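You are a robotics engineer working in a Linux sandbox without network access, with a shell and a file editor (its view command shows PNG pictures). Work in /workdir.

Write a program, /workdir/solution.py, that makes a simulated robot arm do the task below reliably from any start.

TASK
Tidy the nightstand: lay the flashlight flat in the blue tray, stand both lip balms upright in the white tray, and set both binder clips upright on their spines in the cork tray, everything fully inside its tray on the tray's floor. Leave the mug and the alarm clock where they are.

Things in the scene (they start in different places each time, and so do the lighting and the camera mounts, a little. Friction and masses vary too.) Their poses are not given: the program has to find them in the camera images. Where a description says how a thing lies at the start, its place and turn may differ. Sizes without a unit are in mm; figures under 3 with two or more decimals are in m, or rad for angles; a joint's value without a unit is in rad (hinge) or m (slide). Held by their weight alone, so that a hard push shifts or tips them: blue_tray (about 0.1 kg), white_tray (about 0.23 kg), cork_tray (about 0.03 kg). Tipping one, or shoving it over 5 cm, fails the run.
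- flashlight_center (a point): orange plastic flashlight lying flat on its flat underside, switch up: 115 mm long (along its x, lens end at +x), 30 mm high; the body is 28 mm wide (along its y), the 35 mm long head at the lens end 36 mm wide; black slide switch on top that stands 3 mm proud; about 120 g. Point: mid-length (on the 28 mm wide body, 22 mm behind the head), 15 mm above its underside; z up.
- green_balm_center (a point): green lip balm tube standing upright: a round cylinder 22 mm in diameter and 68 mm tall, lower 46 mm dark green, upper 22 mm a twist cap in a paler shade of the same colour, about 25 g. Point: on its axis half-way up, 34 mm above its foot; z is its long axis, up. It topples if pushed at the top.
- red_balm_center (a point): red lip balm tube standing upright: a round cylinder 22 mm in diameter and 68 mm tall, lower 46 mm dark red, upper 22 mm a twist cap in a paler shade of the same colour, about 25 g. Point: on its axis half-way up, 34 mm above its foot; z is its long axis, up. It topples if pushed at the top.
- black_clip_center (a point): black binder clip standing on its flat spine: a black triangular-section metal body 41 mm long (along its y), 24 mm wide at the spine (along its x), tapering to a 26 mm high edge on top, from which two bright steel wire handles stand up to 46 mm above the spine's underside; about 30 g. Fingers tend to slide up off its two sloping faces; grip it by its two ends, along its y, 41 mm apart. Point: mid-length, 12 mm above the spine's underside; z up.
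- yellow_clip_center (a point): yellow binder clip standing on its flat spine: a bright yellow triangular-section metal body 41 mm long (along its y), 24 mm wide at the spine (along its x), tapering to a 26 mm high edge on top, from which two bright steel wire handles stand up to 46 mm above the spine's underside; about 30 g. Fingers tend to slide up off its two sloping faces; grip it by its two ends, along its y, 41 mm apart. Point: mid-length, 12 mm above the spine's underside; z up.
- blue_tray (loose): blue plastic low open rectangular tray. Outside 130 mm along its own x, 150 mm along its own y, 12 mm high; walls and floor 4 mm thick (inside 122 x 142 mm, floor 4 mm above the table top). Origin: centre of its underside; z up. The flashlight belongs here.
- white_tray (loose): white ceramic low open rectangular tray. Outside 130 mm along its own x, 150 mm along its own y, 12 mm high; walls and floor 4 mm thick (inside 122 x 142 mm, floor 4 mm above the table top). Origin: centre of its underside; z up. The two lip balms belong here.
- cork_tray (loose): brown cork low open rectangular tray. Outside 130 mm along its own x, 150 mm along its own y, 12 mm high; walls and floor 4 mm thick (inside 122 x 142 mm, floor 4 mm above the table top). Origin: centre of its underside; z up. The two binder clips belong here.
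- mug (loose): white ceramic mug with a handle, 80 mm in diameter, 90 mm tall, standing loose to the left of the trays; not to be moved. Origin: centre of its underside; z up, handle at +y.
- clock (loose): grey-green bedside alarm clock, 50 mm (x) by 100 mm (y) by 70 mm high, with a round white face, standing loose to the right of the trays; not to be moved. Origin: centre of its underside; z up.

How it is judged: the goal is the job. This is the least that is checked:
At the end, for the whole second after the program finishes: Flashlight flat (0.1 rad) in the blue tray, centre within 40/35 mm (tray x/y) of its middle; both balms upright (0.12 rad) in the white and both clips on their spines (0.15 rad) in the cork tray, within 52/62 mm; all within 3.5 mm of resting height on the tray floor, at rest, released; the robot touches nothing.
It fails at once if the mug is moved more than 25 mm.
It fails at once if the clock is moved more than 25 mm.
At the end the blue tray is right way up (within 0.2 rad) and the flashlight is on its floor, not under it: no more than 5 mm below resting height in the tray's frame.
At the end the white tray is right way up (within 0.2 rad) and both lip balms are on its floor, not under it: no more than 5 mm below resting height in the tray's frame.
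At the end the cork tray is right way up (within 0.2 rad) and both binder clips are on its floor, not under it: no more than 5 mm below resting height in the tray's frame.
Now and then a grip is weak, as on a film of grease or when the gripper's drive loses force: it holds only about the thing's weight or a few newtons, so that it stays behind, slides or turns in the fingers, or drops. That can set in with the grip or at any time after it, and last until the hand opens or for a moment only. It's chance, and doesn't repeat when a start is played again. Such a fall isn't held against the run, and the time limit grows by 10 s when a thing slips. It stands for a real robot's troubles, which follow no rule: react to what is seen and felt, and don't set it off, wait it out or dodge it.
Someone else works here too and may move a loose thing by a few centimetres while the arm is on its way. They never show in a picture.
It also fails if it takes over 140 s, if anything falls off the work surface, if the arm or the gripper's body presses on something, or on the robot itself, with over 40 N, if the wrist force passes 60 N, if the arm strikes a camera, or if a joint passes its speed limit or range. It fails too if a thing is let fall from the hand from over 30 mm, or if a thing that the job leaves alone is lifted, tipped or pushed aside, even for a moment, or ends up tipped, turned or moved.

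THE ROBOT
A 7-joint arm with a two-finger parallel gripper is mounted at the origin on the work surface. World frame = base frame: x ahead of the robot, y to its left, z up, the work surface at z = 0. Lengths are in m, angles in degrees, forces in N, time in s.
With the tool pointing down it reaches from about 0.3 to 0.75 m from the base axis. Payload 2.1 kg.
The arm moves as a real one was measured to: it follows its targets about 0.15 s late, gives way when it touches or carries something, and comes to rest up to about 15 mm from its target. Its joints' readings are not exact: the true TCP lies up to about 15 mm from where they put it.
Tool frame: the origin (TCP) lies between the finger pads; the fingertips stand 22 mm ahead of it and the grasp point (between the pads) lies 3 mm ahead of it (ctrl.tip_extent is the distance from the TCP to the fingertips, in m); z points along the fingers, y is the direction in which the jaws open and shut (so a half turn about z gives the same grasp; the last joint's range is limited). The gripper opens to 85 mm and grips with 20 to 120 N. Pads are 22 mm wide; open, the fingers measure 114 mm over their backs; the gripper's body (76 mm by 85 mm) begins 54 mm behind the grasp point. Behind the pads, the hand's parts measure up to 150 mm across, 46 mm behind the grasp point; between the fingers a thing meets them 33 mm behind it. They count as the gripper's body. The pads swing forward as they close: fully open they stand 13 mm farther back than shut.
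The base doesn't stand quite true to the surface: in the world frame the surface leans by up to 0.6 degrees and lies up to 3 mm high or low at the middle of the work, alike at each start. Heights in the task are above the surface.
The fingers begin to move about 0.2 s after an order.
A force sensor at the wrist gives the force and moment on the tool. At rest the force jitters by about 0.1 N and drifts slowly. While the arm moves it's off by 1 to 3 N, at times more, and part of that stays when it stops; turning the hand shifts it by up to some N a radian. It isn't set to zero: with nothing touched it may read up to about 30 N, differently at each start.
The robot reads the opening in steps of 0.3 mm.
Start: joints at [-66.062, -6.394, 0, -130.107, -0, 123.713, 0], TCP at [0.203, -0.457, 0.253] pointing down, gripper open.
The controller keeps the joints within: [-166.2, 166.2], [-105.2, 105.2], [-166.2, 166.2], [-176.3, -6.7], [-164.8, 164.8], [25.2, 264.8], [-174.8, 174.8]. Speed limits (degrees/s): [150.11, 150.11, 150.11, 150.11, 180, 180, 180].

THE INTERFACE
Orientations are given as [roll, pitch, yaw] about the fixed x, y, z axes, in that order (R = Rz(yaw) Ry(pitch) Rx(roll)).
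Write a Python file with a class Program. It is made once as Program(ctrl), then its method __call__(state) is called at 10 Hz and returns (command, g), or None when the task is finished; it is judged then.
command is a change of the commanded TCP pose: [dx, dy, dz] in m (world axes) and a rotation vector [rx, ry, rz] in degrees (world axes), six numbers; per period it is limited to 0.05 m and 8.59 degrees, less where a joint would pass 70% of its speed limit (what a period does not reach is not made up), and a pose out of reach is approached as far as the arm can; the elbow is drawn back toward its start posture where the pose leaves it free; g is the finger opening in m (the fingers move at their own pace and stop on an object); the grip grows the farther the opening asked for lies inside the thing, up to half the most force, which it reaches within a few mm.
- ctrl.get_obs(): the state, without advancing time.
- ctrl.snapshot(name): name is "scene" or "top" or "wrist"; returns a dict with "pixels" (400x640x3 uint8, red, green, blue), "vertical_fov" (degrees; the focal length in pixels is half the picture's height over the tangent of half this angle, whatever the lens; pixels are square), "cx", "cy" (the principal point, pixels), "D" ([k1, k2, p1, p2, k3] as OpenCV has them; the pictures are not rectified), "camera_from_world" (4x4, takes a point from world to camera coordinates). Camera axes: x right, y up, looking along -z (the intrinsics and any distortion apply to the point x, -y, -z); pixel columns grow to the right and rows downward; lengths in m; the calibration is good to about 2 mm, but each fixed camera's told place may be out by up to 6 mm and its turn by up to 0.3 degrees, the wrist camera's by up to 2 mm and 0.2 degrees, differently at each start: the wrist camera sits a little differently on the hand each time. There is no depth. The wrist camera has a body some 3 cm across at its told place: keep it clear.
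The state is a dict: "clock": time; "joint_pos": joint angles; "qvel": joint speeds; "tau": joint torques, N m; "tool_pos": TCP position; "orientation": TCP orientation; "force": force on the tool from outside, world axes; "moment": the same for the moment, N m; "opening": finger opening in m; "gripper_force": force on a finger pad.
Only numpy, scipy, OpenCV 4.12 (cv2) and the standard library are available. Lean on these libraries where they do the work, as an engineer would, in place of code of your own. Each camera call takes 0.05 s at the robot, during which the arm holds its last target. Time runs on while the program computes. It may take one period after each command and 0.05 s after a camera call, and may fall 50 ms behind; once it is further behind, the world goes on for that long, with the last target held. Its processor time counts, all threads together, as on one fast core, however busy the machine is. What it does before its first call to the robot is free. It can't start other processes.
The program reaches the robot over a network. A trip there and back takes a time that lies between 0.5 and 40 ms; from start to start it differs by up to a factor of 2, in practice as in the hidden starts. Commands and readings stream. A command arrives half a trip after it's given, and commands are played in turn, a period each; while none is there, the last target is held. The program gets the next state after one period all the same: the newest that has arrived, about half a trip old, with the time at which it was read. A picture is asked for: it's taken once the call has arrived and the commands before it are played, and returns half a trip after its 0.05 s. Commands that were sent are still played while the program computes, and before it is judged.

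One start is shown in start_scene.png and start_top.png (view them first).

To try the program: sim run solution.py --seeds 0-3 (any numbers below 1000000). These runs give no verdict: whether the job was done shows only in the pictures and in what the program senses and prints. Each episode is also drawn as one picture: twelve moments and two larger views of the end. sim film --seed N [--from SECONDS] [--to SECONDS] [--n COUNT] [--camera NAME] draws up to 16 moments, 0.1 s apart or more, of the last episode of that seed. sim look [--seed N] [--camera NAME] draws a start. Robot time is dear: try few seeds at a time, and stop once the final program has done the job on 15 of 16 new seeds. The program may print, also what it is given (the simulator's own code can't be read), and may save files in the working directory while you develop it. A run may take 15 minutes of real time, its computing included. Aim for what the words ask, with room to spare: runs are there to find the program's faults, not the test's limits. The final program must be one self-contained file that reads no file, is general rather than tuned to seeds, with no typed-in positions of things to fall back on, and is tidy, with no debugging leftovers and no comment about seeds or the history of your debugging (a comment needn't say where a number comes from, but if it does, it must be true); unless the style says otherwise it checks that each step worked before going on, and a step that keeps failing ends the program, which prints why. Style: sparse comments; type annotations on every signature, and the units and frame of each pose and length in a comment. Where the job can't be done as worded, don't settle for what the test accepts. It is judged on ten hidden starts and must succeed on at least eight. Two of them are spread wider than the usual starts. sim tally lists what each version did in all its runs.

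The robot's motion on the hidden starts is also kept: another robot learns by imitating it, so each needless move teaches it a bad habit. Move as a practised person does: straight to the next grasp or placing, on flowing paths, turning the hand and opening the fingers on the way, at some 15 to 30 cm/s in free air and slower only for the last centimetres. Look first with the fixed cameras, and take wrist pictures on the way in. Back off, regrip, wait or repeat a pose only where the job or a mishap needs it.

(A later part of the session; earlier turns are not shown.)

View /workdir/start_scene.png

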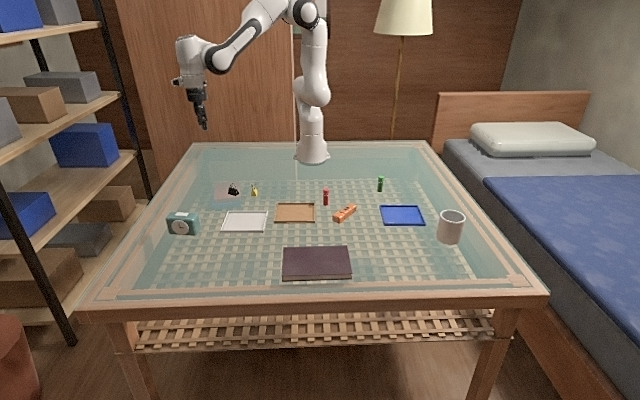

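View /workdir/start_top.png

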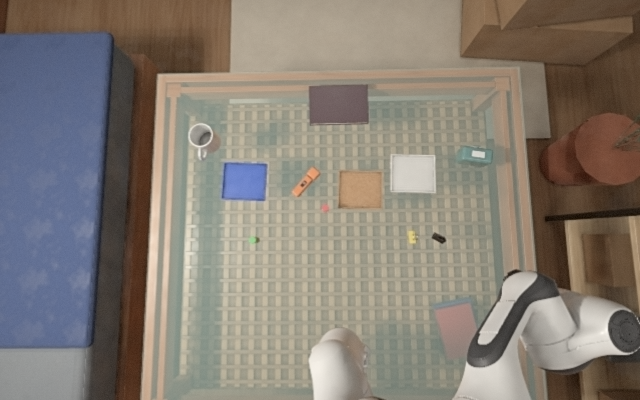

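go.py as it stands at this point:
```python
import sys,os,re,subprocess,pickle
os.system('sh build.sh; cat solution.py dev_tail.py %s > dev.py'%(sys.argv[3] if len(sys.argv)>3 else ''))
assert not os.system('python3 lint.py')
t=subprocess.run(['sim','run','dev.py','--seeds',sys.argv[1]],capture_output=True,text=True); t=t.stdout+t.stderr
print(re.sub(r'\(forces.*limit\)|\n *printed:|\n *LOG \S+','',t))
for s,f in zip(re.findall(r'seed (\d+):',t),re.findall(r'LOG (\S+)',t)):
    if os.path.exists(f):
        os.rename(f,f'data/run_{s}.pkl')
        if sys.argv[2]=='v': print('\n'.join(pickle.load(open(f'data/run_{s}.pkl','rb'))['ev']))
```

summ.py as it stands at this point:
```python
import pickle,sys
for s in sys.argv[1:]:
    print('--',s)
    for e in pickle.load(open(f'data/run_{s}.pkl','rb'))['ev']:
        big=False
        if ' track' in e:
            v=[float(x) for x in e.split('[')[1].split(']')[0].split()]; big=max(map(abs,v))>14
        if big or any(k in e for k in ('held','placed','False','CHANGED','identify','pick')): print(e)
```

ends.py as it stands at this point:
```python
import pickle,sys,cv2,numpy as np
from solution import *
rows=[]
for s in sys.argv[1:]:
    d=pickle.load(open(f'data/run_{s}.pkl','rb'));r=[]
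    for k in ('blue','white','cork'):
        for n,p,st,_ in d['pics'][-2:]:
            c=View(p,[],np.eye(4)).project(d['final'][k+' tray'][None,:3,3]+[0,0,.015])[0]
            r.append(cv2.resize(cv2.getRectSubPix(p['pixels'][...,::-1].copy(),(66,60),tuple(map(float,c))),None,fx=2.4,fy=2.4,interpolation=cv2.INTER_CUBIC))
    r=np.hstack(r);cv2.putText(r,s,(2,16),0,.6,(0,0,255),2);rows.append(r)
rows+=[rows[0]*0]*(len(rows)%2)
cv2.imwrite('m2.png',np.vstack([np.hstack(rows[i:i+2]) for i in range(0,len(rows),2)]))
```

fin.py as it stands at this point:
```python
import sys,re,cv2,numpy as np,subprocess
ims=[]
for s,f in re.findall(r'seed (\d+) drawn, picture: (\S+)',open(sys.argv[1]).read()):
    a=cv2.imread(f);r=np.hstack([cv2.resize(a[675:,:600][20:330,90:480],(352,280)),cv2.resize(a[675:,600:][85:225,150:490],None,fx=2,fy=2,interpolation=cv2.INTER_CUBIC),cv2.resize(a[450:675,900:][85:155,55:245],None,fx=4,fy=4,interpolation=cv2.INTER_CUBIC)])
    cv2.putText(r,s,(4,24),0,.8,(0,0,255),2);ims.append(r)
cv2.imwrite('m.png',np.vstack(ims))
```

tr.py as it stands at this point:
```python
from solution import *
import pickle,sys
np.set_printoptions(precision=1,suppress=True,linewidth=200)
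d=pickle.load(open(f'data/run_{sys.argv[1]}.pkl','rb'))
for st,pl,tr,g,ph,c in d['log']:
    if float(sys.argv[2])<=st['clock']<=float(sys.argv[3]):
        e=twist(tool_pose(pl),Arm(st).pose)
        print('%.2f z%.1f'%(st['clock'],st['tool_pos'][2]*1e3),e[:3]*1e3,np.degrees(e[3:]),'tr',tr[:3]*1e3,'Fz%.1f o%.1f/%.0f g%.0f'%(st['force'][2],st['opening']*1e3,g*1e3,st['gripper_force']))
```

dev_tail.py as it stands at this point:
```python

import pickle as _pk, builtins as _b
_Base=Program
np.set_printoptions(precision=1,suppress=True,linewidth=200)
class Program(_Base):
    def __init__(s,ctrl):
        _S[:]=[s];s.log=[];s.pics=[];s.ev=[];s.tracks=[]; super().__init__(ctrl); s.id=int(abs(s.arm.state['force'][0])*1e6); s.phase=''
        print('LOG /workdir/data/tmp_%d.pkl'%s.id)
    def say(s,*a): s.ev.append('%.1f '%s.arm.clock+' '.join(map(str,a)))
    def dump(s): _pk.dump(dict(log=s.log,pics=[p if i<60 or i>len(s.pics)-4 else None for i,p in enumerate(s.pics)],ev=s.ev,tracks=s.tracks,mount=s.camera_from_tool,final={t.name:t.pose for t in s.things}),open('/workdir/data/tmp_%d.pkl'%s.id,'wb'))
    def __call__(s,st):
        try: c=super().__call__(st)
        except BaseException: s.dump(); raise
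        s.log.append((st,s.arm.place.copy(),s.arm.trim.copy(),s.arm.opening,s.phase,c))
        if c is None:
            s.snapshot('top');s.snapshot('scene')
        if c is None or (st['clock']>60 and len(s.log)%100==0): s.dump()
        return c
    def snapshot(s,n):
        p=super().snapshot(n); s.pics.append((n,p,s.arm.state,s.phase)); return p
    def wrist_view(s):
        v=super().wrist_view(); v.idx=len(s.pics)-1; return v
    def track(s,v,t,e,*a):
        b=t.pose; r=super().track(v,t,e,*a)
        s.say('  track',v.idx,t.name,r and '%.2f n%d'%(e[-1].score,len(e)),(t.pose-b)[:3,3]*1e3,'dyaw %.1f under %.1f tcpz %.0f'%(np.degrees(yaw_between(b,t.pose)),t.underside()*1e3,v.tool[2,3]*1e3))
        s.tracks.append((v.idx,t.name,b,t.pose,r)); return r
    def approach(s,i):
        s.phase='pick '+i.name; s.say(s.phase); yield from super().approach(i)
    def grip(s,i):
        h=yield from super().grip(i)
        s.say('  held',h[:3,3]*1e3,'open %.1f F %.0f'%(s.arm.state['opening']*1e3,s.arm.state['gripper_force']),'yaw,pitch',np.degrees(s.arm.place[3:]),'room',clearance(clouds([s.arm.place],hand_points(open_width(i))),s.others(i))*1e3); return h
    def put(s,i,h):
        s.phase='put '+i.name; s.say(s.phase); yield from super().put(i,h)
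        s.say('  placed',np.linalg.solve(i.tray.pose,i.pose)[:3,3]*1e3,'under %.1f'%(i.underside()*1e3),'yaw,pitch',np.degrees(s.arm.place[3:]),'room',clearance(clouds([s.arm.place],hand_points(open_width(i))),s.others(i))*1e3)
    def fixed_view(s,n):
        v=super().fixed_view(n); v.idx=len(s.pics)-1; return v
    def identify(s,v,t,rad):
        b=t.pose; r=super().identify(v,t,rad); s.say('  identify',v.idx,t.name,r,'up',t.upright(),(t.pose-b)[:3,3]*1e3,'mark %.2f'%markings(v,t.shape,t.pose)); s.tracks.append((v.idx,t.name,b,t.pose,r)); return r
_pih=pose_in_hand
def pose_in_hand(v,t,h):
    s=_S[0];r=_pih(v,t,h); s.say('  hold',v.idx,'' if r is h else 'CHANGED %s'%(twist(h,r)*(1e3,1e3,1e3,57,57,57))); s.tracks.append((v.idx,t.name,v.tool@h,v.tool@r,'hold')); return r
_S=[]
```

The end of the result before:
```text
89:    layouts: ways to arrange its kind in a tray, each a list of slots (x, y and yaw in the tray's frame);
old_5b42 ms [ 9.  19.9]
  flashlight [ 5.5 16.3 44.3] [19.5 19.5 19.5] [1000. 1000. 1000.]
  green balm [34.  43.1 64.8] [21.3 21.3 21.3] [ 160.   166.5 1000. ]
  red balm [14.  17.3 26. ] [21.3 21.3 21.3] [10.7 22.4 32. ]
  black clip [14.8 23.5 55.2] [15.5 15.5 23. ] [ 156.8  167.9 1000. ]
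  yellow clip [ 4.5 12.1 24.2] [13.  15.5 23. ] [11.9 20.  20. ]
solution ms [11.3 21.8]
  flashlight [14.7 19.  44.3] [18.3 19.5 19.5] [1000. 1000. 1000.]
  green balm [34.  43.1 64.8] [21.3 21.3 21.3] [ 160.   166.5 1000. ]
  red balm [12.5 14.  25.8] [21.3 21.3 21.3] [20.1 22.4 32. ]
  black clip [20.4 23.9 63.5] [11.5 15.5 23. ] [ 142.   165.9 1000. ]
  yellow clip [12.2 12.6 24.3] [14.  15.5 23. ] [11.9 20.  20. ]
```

```bash
cd /workdir; python3 go.py 205 q; python3 summ.py 205; cat > block.py <<'E'
_pp=plan_placing
def plan_placing(arm,item,held,others,near,blocked=None):
    q=_pp(arm,item,held,others,near,blocked)
    tw=[o for o in others if o.tray is item.tray and o.tidy()]
    if tw and blocked is None: q=q.copy(); q[:2]=tw[0].pose[:2,3]
    return q
E
python3 go.py 208 q block.py; python3 summ.py 208; python3 ends.py 205 208
```

View /workdir/m2.png

```text
seed 205: ran (40.03 s, 0.39 s of it while the program computed)
  peaks : {'wrist_N': 8.31, 'joint_speed': 0.47}; upsets: ['flashlight was moved 21 mm at 2.0 s']
    red balm: the grip went weak (try 1 of 5).
    Everything is in its tray.
seed 205 drawn, picture: /workdir/pics/film_105_205.png
1 run

-- 205
0.1 pick green balm
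3.9   held [-1.9  0.  15.3] open 20.3 F 59 yaw,pitch [-66.1   0. ] room [58.5]
7.5   placed [  0.7 -38.9  40. ] under 9.3 yaw,pitch [-66.1   0.2] room [23.2]
7.5 pick flashlight
8.8   track 8 flashlight 0.96 n1 [ -2. -27.   0.] dyaw 0.5 under 4.6 tcpz 147
10.8   held [-3.9  0.  14.7] open 26.8 F 59 yaw,pitch [-58.3   0. ] room [48.]
14.2   placed [ 0.6  2.1 25. ] under 15.1 yaw,pitch [-89.6  -0. ] room [21.9]
14.2 pick yellow clip
17.2   held [ 0.2  0.  17. ] open 39.3 F 60 yaw,pitch [-125.5    0. ] room [33.]
22.4   placed [-23.8  -2.6  12.2] under -2.5 yaw,pitch [ 2.8 -0.1] room [22.2]
22.4 pick red balm
25.7   held [-1.3  0.  15.8] open 20.3 F 59 yaw,pitch [2.8 0. ] room [48.4]
27.3   held [-1.3  0.  15. ] open 20.3 F 59 yaw,pitch [2.8 0. ] room [48.4]
30.9   placed [-1.3 36.4 41.8] under 13.8 yaw,pitch [22.8 -0. ] room [12.9]
30.9 pick black clip
34.1   held [-1.5  0.  16.8] open 39.0 F 60 yaw,pitch [57.8  0. ] room [92.2]
37.2   placed [25.1 -0.6 20. ] under 5.8 yaw,pitch [3.4 0.1] room [2.4]
seed 208: stopped at 12.50 s: the program stopped with an error, or used up its computing time (12.5 s, 0.22 s of it while the program computed)
  peaks : {'wrist_N': 15.08, 'joint_speed': 0.33}
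    Traceback (most recent call last):
      File "/workdir/dev.py", line 1255, in __call__
        try: c=super().__call__(st)
               ~~~~~~~~~~~~~~~~^^^^
      File "/workdir/dev.py", line 864, in __call__
        return next(self.steps, None)
      File "/workdir/dev.py", line 884, in run
        yield from self.put(item, held)
      File "/workdir/dev.py", line 1276, in put
        s.phase='put '+i.name; s.say(s.phase); yield from super().put(i,h)
                                               ^^^^^^^^^^^^^^^^^^^^^^^^^^^
      File "/workdir/dev.py", line 1219, in put
        yield from self.put(item, held, glide.goal)
                   ~~~~~~~~^^^^^^^^^^^^^^^^^^^^^^^^
    TypeError: Program.put() takes 3 positional arguments but 4 were given
    black clip: it met something above the tray's floor; trying another slot.
seed 208 drawn, picture: /workdir/pics/film_106_208.png
1 run

-- 208
0.1 pick yellow clip
3.7   held [-2.3  0.  16.5] open 39.3 F 61 yaw,pitch [-91.4   0. ] room [63.8]
7.4   placed [  1.  -32.5  11.1] under 2.7 yaw,pitch [-86.7   0.5] room [14.4]
7.4 pick black clip
10.6   held [ 0.8  0.  16.4] open 39.3 F 60 yaw,pitch [-109.    0.] room [27.2]
```

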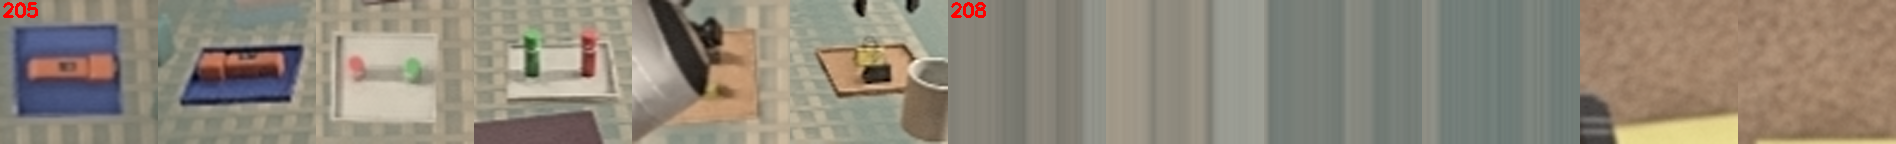

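```bash
cd /workdir; sed -i 's/def put(s,i,h):/def put(s,i,h,b=None):/; s/super().put(i,h)/super().put(i,h,b)/' dev_tail.py; python3 go.py 208 q block.py; python3 summ.py 208; python3 ends.py 208
```

View /workdir/m2.png

```text
seed 208: ran (39.12 s, 0.25 s of it while the program computed)
  peaks : {'wrist_N': 25.84, 'joint_speed': 0.5}
    black clip: it met something above the tray's floor; trying another slot.
    green balm: it met something above the tray's floor; trying another slot.
    Everything is in its tray.
seed 208 drawn, picture: /workdir/pics/film_107_208.png
1 run

-- 208
0.1 pick yellow clip
3.8   held [-2.4  0.  16.5] open 39.3 F 60 yaw,pitch [-91.2   0. ] room [63.8]
7.0   placed [  0.2 -31.4  15.9] under 7.1 yaw,pitch [-86.1   0.5] room [15.4]
7.0 pick black clip
10.2   held [ 0.7  0.  16.4] open 39.3 F 61 yaw,pitch [-108.9    0. ] room [27.3]
14.5   placed [-1.5 31.  20. ] under 9.7 yaw,pitch [-86.9  -0. ] room [15.5]
14.5   placed [-1.5 31.  20. ] under 9.7 yaw,pitch [-86.9  -0. ] room [15.5]
14.5 pick red balm
17.8   held [-1.1  0.  15.5] open 20.3 F 59 yaw,pitch [-86.9   0. ] room [69.7]
22.2   placed [  1.3 -39.1  38.1] under 5.7 yaw,pitch [-66.9   0. ] room [21.4]
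22.2 pick green balm
25.1   held [-0.3  0.  15.8] open 20.3 F 59 yaw,pitch [-66.9   0. ] room [19.1]
29.4   placed [ 0.6 36.4 39. ] under 7.0 yaw,pitch [-66.9   0.2] room [22.7]
29.4   placed [ 0.6 36.4 39. ] under 7.0 yaw,pitch [-66.9   0.2] room [22.7]
29.4 pick flashlight
32.9   held [-5.   0.  14.7] open 26.8 F 59 yaw,pitch [-0.9  0. ] room [59.3]
36.4   placed [-0.5  2.6 22.1] under 11.5 yaw,pitch [-85.6   0.3] room [20.6]
```

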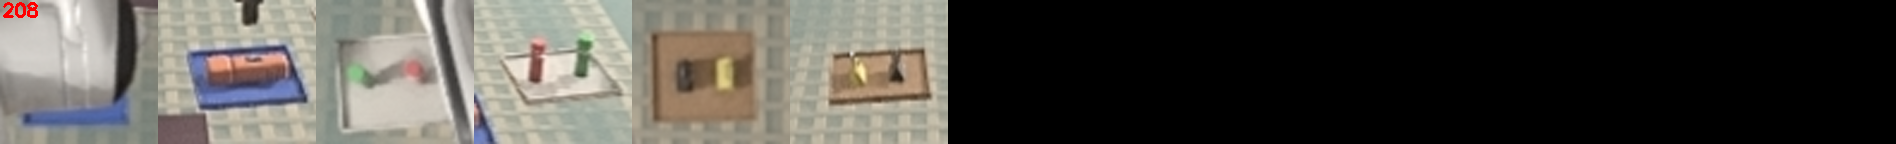

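```bash
cd /workdir; md5sum solution.py; sim run solution.py --seeds 210-214 | sed 's/(forces.*limit)//' | tee g3.txt; python3 fin.py g3.txt
```

View /workdir/m.png

```text
f253102348ff0e95d97ebcf81391fada  solution.py
seed 210: ran (38.35 s, 0.28 s of it while the program computed)
  peaks : {'wrist_N': 8.59, 'joint_speed': 0.48}; upsets: ['flashlight was moved 23 mm at 9.4 s']
  printed:
    Everything is in its tray.
seed 211: ran (39.06 s, 0.21 s of it while the program computed)
  peaks : {'wrist_N': 8.42, 'joint_speed': 0.46}; upsets: ['flashlight was moved 22 mm at 5.3 s']
  printed:
    Everything is in its tray.
seed 212: ran (38.73 s, 0.24 s of it while the program computed)
  peaks : {'wrist_N': 8.47, 'joint_speed': 0.52}
  printed:
    Everything is in its tray.
seed 213: ran (36.5 s, 0.29 s of it while the program computed)
  peaks : {'wrist_N': 8.98, 'joint_speed': 0.46}
  printed:
    Everything is in its tray.
seed 214: ran (36.68 s, 0.44 s of it while the program computed)
  peaks : {'wrist_N': 8.58, 'joint_speed': 0.45}; upsets: ['flashlight was moved 24 mm at 18.1 s']
  printed:
    Everything is in its tray.
seed 210 drawn, picture: /workdir/pics/film_112_210.png
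seed 211 drawn, picture: /workdir/pics/film_112_211.png
seed 212 drawn, picture: /workdir/pics/film_112_212.png
seed 213 drawn, picture: /workdir/pics/film_112_213.png
seed 214 drawn, picture: /workdir/pics/film_112_214.png
5 run
```

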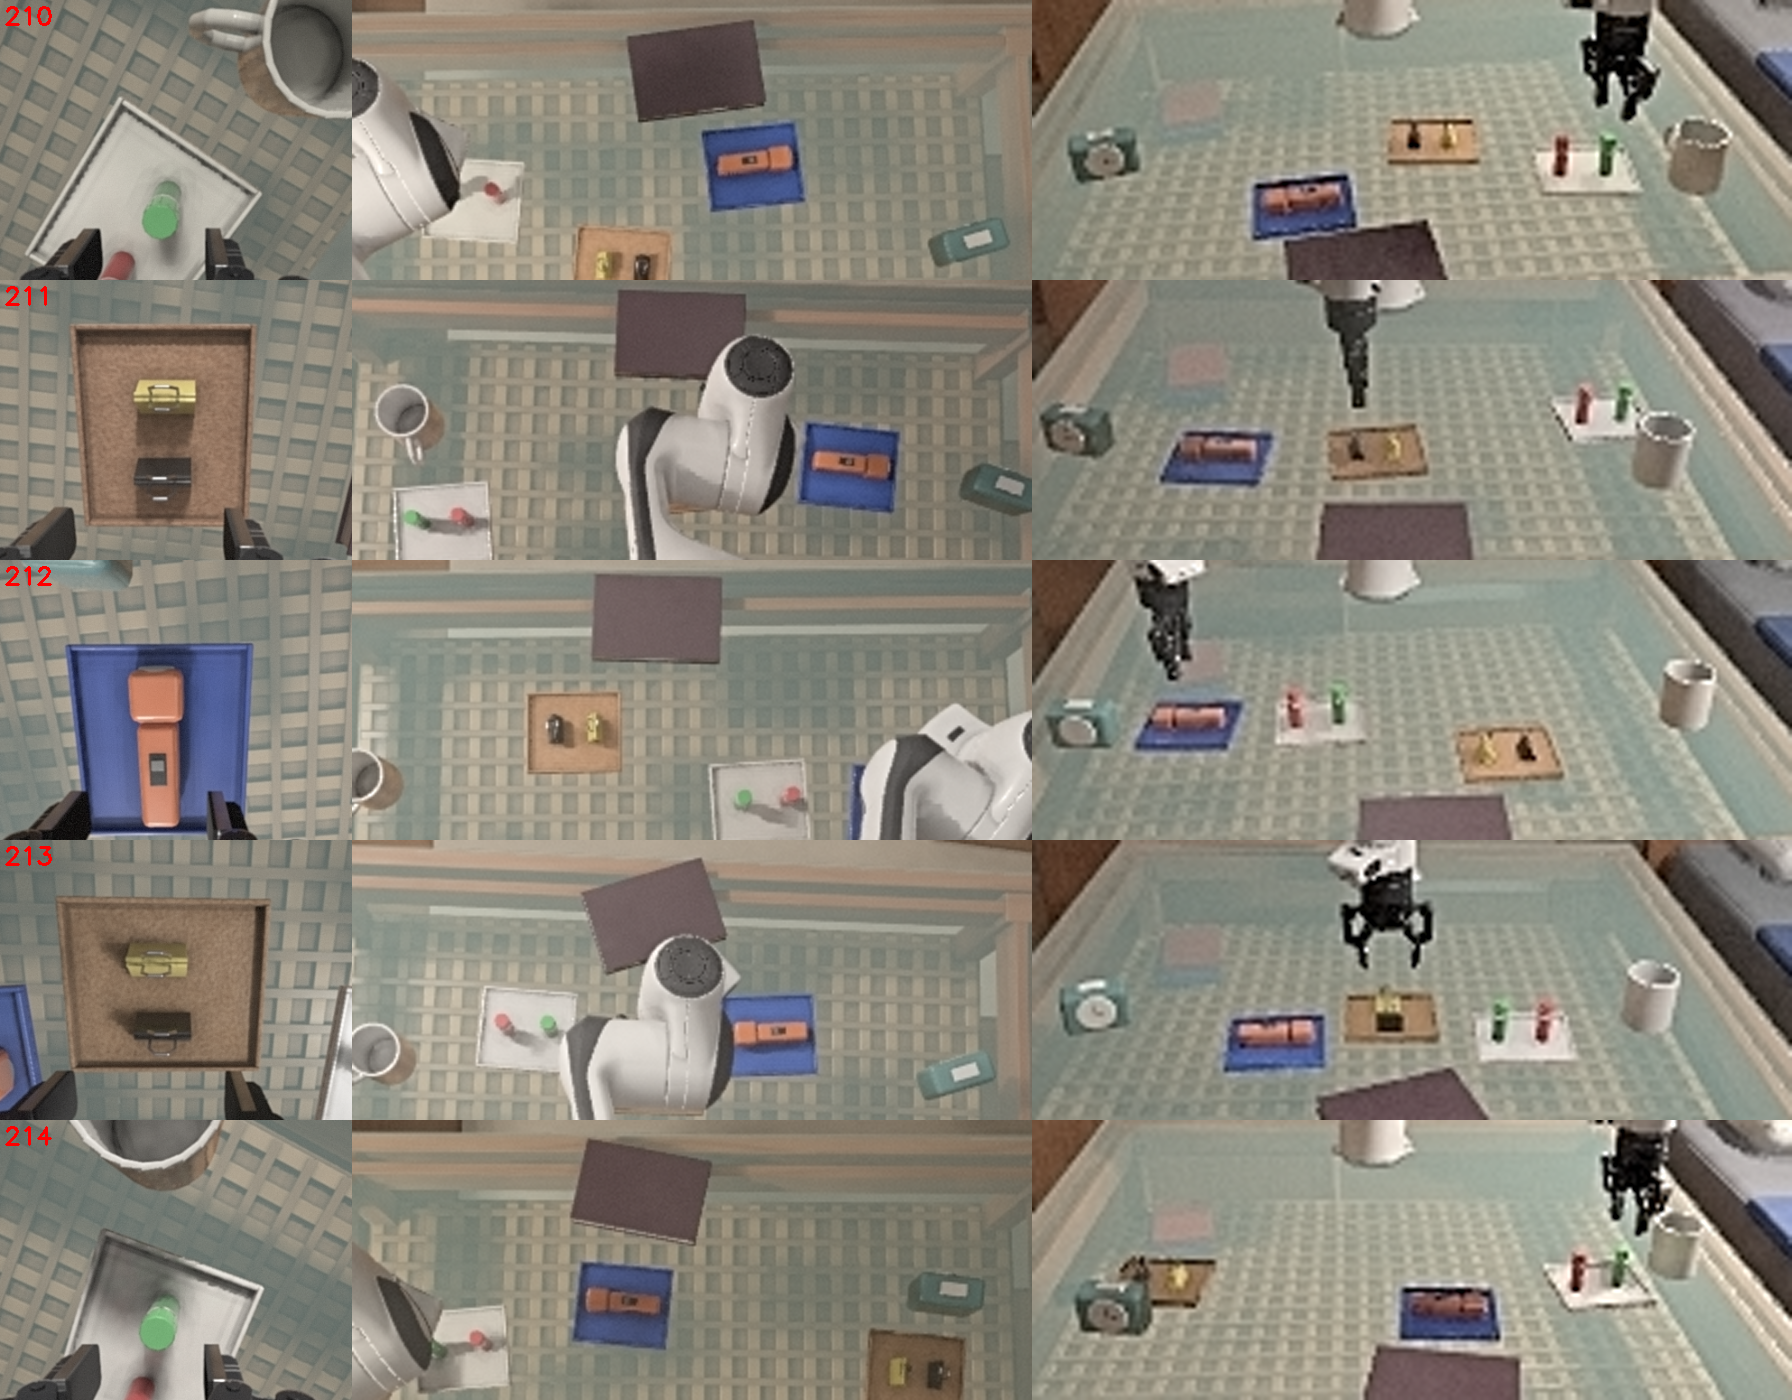

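```bash
cd /workdir; sim run solution.py --seeds 215-219 | sed 's/(forces.*limit)//' | tee g4.txt; python3 fin.py g4.txt
```

View /workdir/m.png

```text
seed 215: ran (40.88 s, 0.45 s of it while the program computed)
  peaks : {'wrist_N': 9.2, 'joint_speed': 0.44}; upsets: ['flashlight was moved 25 mm at 5.6 s']
  printed:
    black clip: the grip went weak (try 1 of 5).
    Everything is in its tray.
seed 216: ran (39.58 s, 0.23 s of it while the program computed)
  peaks : {'wrist_N': 8.82, 'joint_speed': 0.47}; upsets: ['flashlight was moved 17 mm at 5.9 s']
  printed:
    flashlight: the grip went weak (try 1 of 5).
    Everything is in its tray.
seed 217: ran (45.36 s, 0.58 s of it while the program computed)
  peaks : {'wrist_N': 8.91, 'joint_speed': 0.47}
  printed:
    flashlight: it slipped out of the fingers (try 1 of 5).
    Everything is in its tray.
seed 218: ran (49.54 s, 0.75 s of it while the program computed)
  peaks : {'wrist_N': 16.26, 'joint_speed': 0.42}; upsets: ['flashlight was moved 30 mm at 2.2 s']
  printed:
    flashlight: the fingers met something on the way in (try 1 of 5).
    flashlight: the fingers met something on the way in (try 2 of 5).
    flashlight: the fingers met something on the way in (try 3 of 5).
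    flashlight: the fingers met something on the way in (try 4 of 5).
    flashlight: the fingers met something on the way in (try 5 of 5).
    Stopping: the flashlight could not be put away.
seed 219: ran (38.68 s, 0.17 s of it while the program computed)
  peaks : {'wrist_N': 8.12, 'joint_speed': 0.46}; upsets: ['flashlight was moved 19 mm at 0.9 s']
  printed:
    Everything is in its tray.
seed 215 drawn, picture: /workdir/pics/film_117_215.png
seed 216 drawn, picture: /workdir/pics/film_117_216.png
seed 217 drawn, picture: /workdir/pics/film_117_217.png
seed 218 drawn, picture: /workdir/pics/film_117_218.png
seed 219 drawn, picture: /workdir/pics/film_117_219.png
5 run
```

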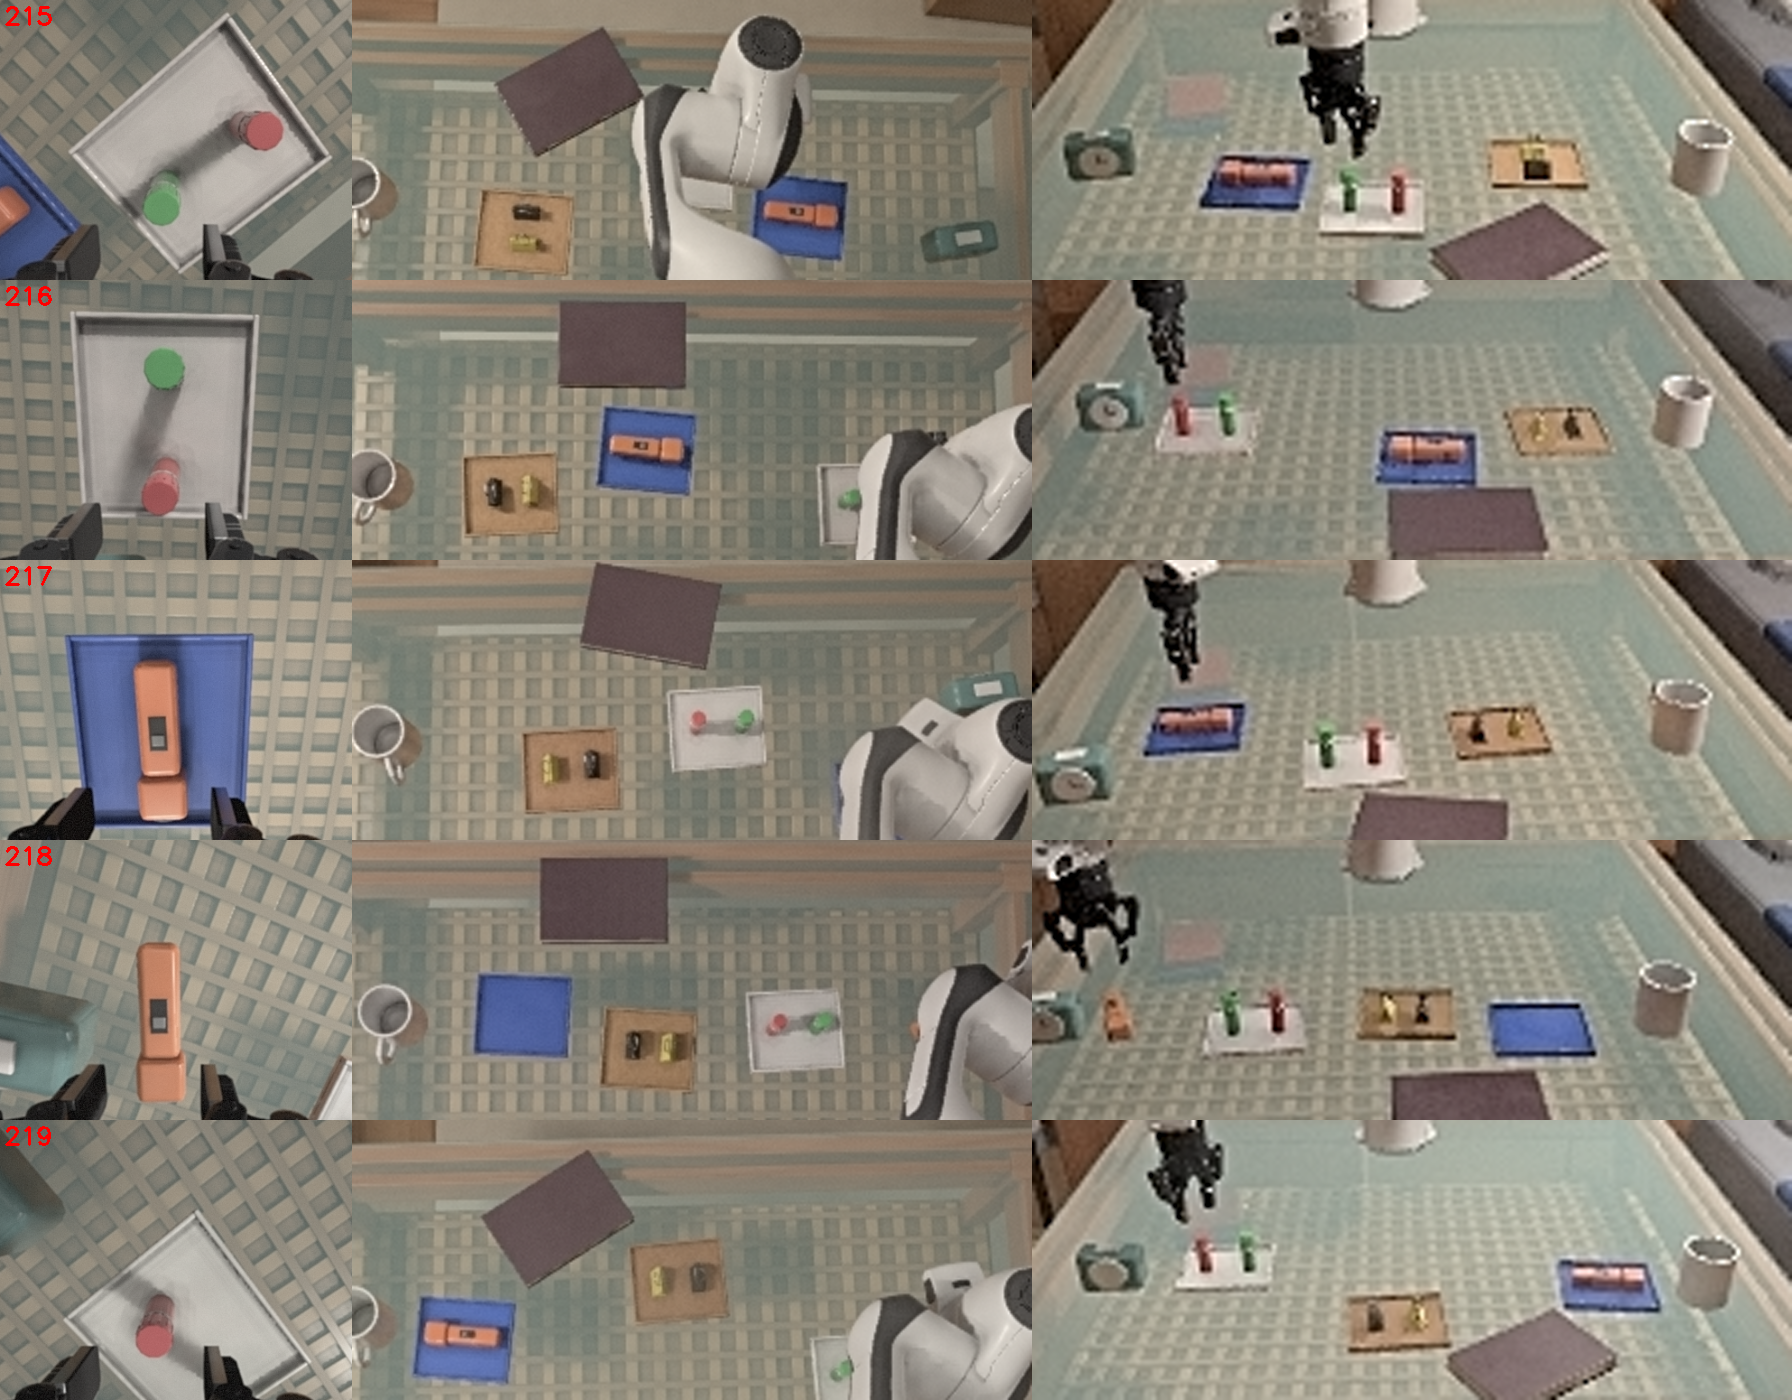

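```bash
cd /workdir; sim film --seed 218 --from 31 --to 38 --n 12 --camera wrist; echo 'Program.ATTEMPTS=2' > two.py; python3 go.py 218 v two.py | tail -32; cat show.py
```

```text
picture: /workdir/pics/part_3_218.png
21.9   track 17 cork tray False [0. 0. 0.] dyaw 0.0 under 0.9 tcpz 117
22.3   hold 18 
22.3   track 18 cork tray 0.95 n1 [ 1.8 -3.5 -3. ] dyaw -0.2 under -2.1 tcpz 108
23.7   placed [ 0.4 31.  20. ] under 5.9 yaw,pitch [-92.9   0.7] room [15.4]
23.7 pick green balm
24.4   track 19 black clip 0.77 n1 [ 2.3 -2.7  0.4] dyaw -1.5 under 6.2 tcpz 73
25.0   track 20 green balm False [0. 0. 0.] dyaw 0.0 under 0.9 tcpz 142
25.1   track 20 yellow clip 0.91 n1 [-0.2  3.8  0.5] dyaw 0.9 under 2.4 tcpz 142
25.4   track 21 green balm 0.88 n1 [ 1.3  3.1 -0.1] dyaw -14.7 under 0.7 tcpz 125
25.8   track 22 green balm 0.89 n2 [-0.6  2.9  1.3] dyaw -8.5 under 2.0 tcpz 92
26.9   held [-0.1  0.  15.5] open 20.3 F 59 yaw,pitch [-92.9   0. ] room [59.3]
26.9 put green balm
28.4   hold 23 
28.4   track 23 white tray 0.99 n1 [-0.1  0.7  5.3] dyaw 0.2 under 6.1 tcpz 131
28.7   hold 24 
28.7   track 24 white tray 0.99 n2 [-2.3  0.7 -1.9] dyaw -0.1 under 4.2 tcpz 121
28.8   track 23 red balm 0.81 n1 [ 2.5 -1.6 -0.1] dyaw 23.5 under 8.1 tcpz 131
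30.2   placed [  1.6 -35.   39.8] under 10.0 yaw,pitch [-92.9  -0. ] room [23.2]
30.2 pick flashlight
30.9   track 25 green balm 0.91 n1 [0.6 0.5 0.3] dyaw 10.7 under 10.3 tcpz 95
31.0   track 25 red balm 0.82 n1 [-1.5  0.1 -0.2] dyaw -34.2 under 7.9 tcpz 95
32.4   track 26 flashlight 0.96 n1 [  5.8 -27.    0. ] dyaw 0.4 under 0.9 tcpz 147
32.5   track 26 clock 0.78 n1 [-2.2  0.1  0. ] dyaw 6.1 under 0.9 tcpz 147
33.0   track 27 flashlight 0.95 n2 [-1.9  5.4  5.7] dyaw -0.5 under 6.6 tcpz 109
33.8   track 28 flashlight 0.95 n3 [0.3 0.3 0.7] dyaw -0.1 under 7.3 tcpz 65
35.6   identify 29 flashlight True up True [ 0.6 -2.4 -6.4] mark 0.67
35.8   identify 30 flashlight True up True [0.2 0.  0. ] mark 0.67
35.8 pick flashlight
36.3   track 31 flashlight 0.95 n1 [-0.2 -0.2  0.9] dyaw -0.0 under 1.8 tcpz 140
36.4   track 31 clock 0.90 n1 [ 0.9 -6.2  0. ] dyaw -7.0 under 0.9 tcpz 140
36.9   track 32 flashlight 0.96 n2 [-1.2  1.   4.4] dyaw -0.0 under 6.1 tcpz 111
37.5   track 33 flashlight 0.95 n3 [1.  1.6 0.5] dyaw -0.0 under 6.6 tcpz 66
from t_top import *
d=pickle.load(open(f'data/run_{sys.argv[1]}.pkl','rb'));T={t.name:t for t in make_things()};ims=[]
for i in map(int,sys.argv[2].split(',')):
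    n,p,st,ph=d['pics'][i];tool=np.linalg.inv(p['camera_from_world'])@d['mount']
    v=View(p,[transform(tool,x) for x in hand_parts(st['opening'])] if n=='wrist' else [],tool);im=p['pixels'][...,::-1].copy()
    if len(sys.argv)<4:
      cv2.drawContours(im,cv2.findContours(v.hidden,0,1)[0],-1,(255,0,0))
      for j,name,b,a,r in d['tracks']:
        if j==i:
            t=T[name];[cv2.circle(im,tuple(map(int,q)),1,(255,0,255)) for q in (v.project(transform(a,t.shape.wires)) if len(t.shape.wires) else [])];cv2.drawContours(im,cv2.findContours(v.solid(next(v.coloured(t.colour))&(v.hidden==0)),0,1)[0],-1,(0,255,255));draw(im,v,t.shape,a,1,(0,255,0) if r else (0,0,255))
    cv2.putText(im,'%d %.1f %s'%(i,st['clock'],ph),(70,20),0,.6,(255,255,255),2);ims.append(im[:,60:540])
ims+=[ims[0]*0]*(-len(ims)%4)
cv2.imwrite('m.png',np.vstack([np.hstack(ims[i:i+4]) for i in range(0,len(ims),4)]))
```

```bash
cd /workdir; python3 show.py 218 26,27,28,29,31,32,33,34; python3 tr.py 218 36.6 38.6
```

View /workdir/m.png

```text
36.67 z115.9 [-5.   2.9 33.2] [0.5 0.8 0.2] tr [0.5 0.8 4.4] Fz-6.2 o44.1/44 g0
36.85 z93.9 [-1.8  0.6 16.4] [0.2 0.5 0.2] tr [1.  0.6 4.4] Fz-7.5 o44.1/44 g0
36.95 z90.5 [-0.7 -0.2 18.8] [0.1 0.3 0.2] tr [1.3 0.5 3.8] Fz-6.5 o44.1/44 g0
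37.05 z88.1 [ 0.1 -0.7 22.2] [0.  0.2 0.2] tr [1.4 0.5 2.8] Fz-6.1 o44.1/44 g0
37.15 z83.5 [ 0.5 -0.8 22.8] [0.  0.1 0.1] tr [1.2 0.7 2. ] Fz-5.9 o44.1/44 g0
37.25 z76.5 [ 0.6 -0.7 20.6] [0.  0.1 0.1] tr [1.1 0.8 1.5] Fz-5.9 o44.1/44 g0
37.35 z68.7 [ 0.5 -0.6 17.2] [0.1 0.1 0.1] tr [1.  1.  1.5] Fz-6.6 o44.1/44 g0
37.53 z61.4 [ 1.  -2.4 13.3] [-0.2 -0.2  0.1] tr [0.4 1.5 0.3] Fz-3.4 o44.1/44 g2
37.63 z61.2 [ 0.7 -2.7 16.5] [-0.2 -0.1  0.1] tr [ 0.   1.8 -1.7] Fz-2.0 o44.1/44 g2
37.73 z60.8 [ 0.7 -2.7 10.1] [-0.2 -0.2  0.1] tr [-0.2  2.  -3.6] Fz2.5 o44.1/44 g4
37.83 z60.4 [ 0.7 -2.7 -2.3] [-0.3 -0.1  0.1] tr [-0.3  2.7 -6. ] Fz7.0 o44.1/44 g7
37.93 z60.3 [  0.7  -2.7 -19.8] [-0.4 -0.1  0.2] tr [ -0.5   3.4 -10.2] Fz7.9 o44.1/44 g7
38.03 z60.7 [  0.8  -2.8 -33.4] [-0.4 -0.1  0.1] tr [ -0.7   3.9 -10.8] Fz2.9 o44.1/44 g5
38.13 z61.7 [  1.4  -2.5 -43.6] [-0.3 -0.3  0.1] tr [ -1.1   4.4 -10.5] Fz-6.1 o44.1/44 g0
38.23 z65.1 [  2.9  -1.8 -49.1] [-0.3 -0.5 -0. ] tr [-2.   4.7 -9.7] Fz-8.8 o44.1/44 g0
38.33 z75.4 [  3.9  -1.2 -46. ] [-0.3 -0.6 -0. ] tr [-3.   4.9 -8.6] Fz-7.5 o44.1/44 g0
38.43 z90.0 [  3.7  -0.7 -37.1] [-0.2 -0.6 -0. ] tr [-3.7  5.  -7.3] Fz-6.4 o44.1/44 g0
38.53 z103.3 [  2.6  -0.  -28.4] [-0.1 -0.4 -0.1] tr [-4.   4.8 -6.3] Fz-6.8 o44.1/44 g0
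```

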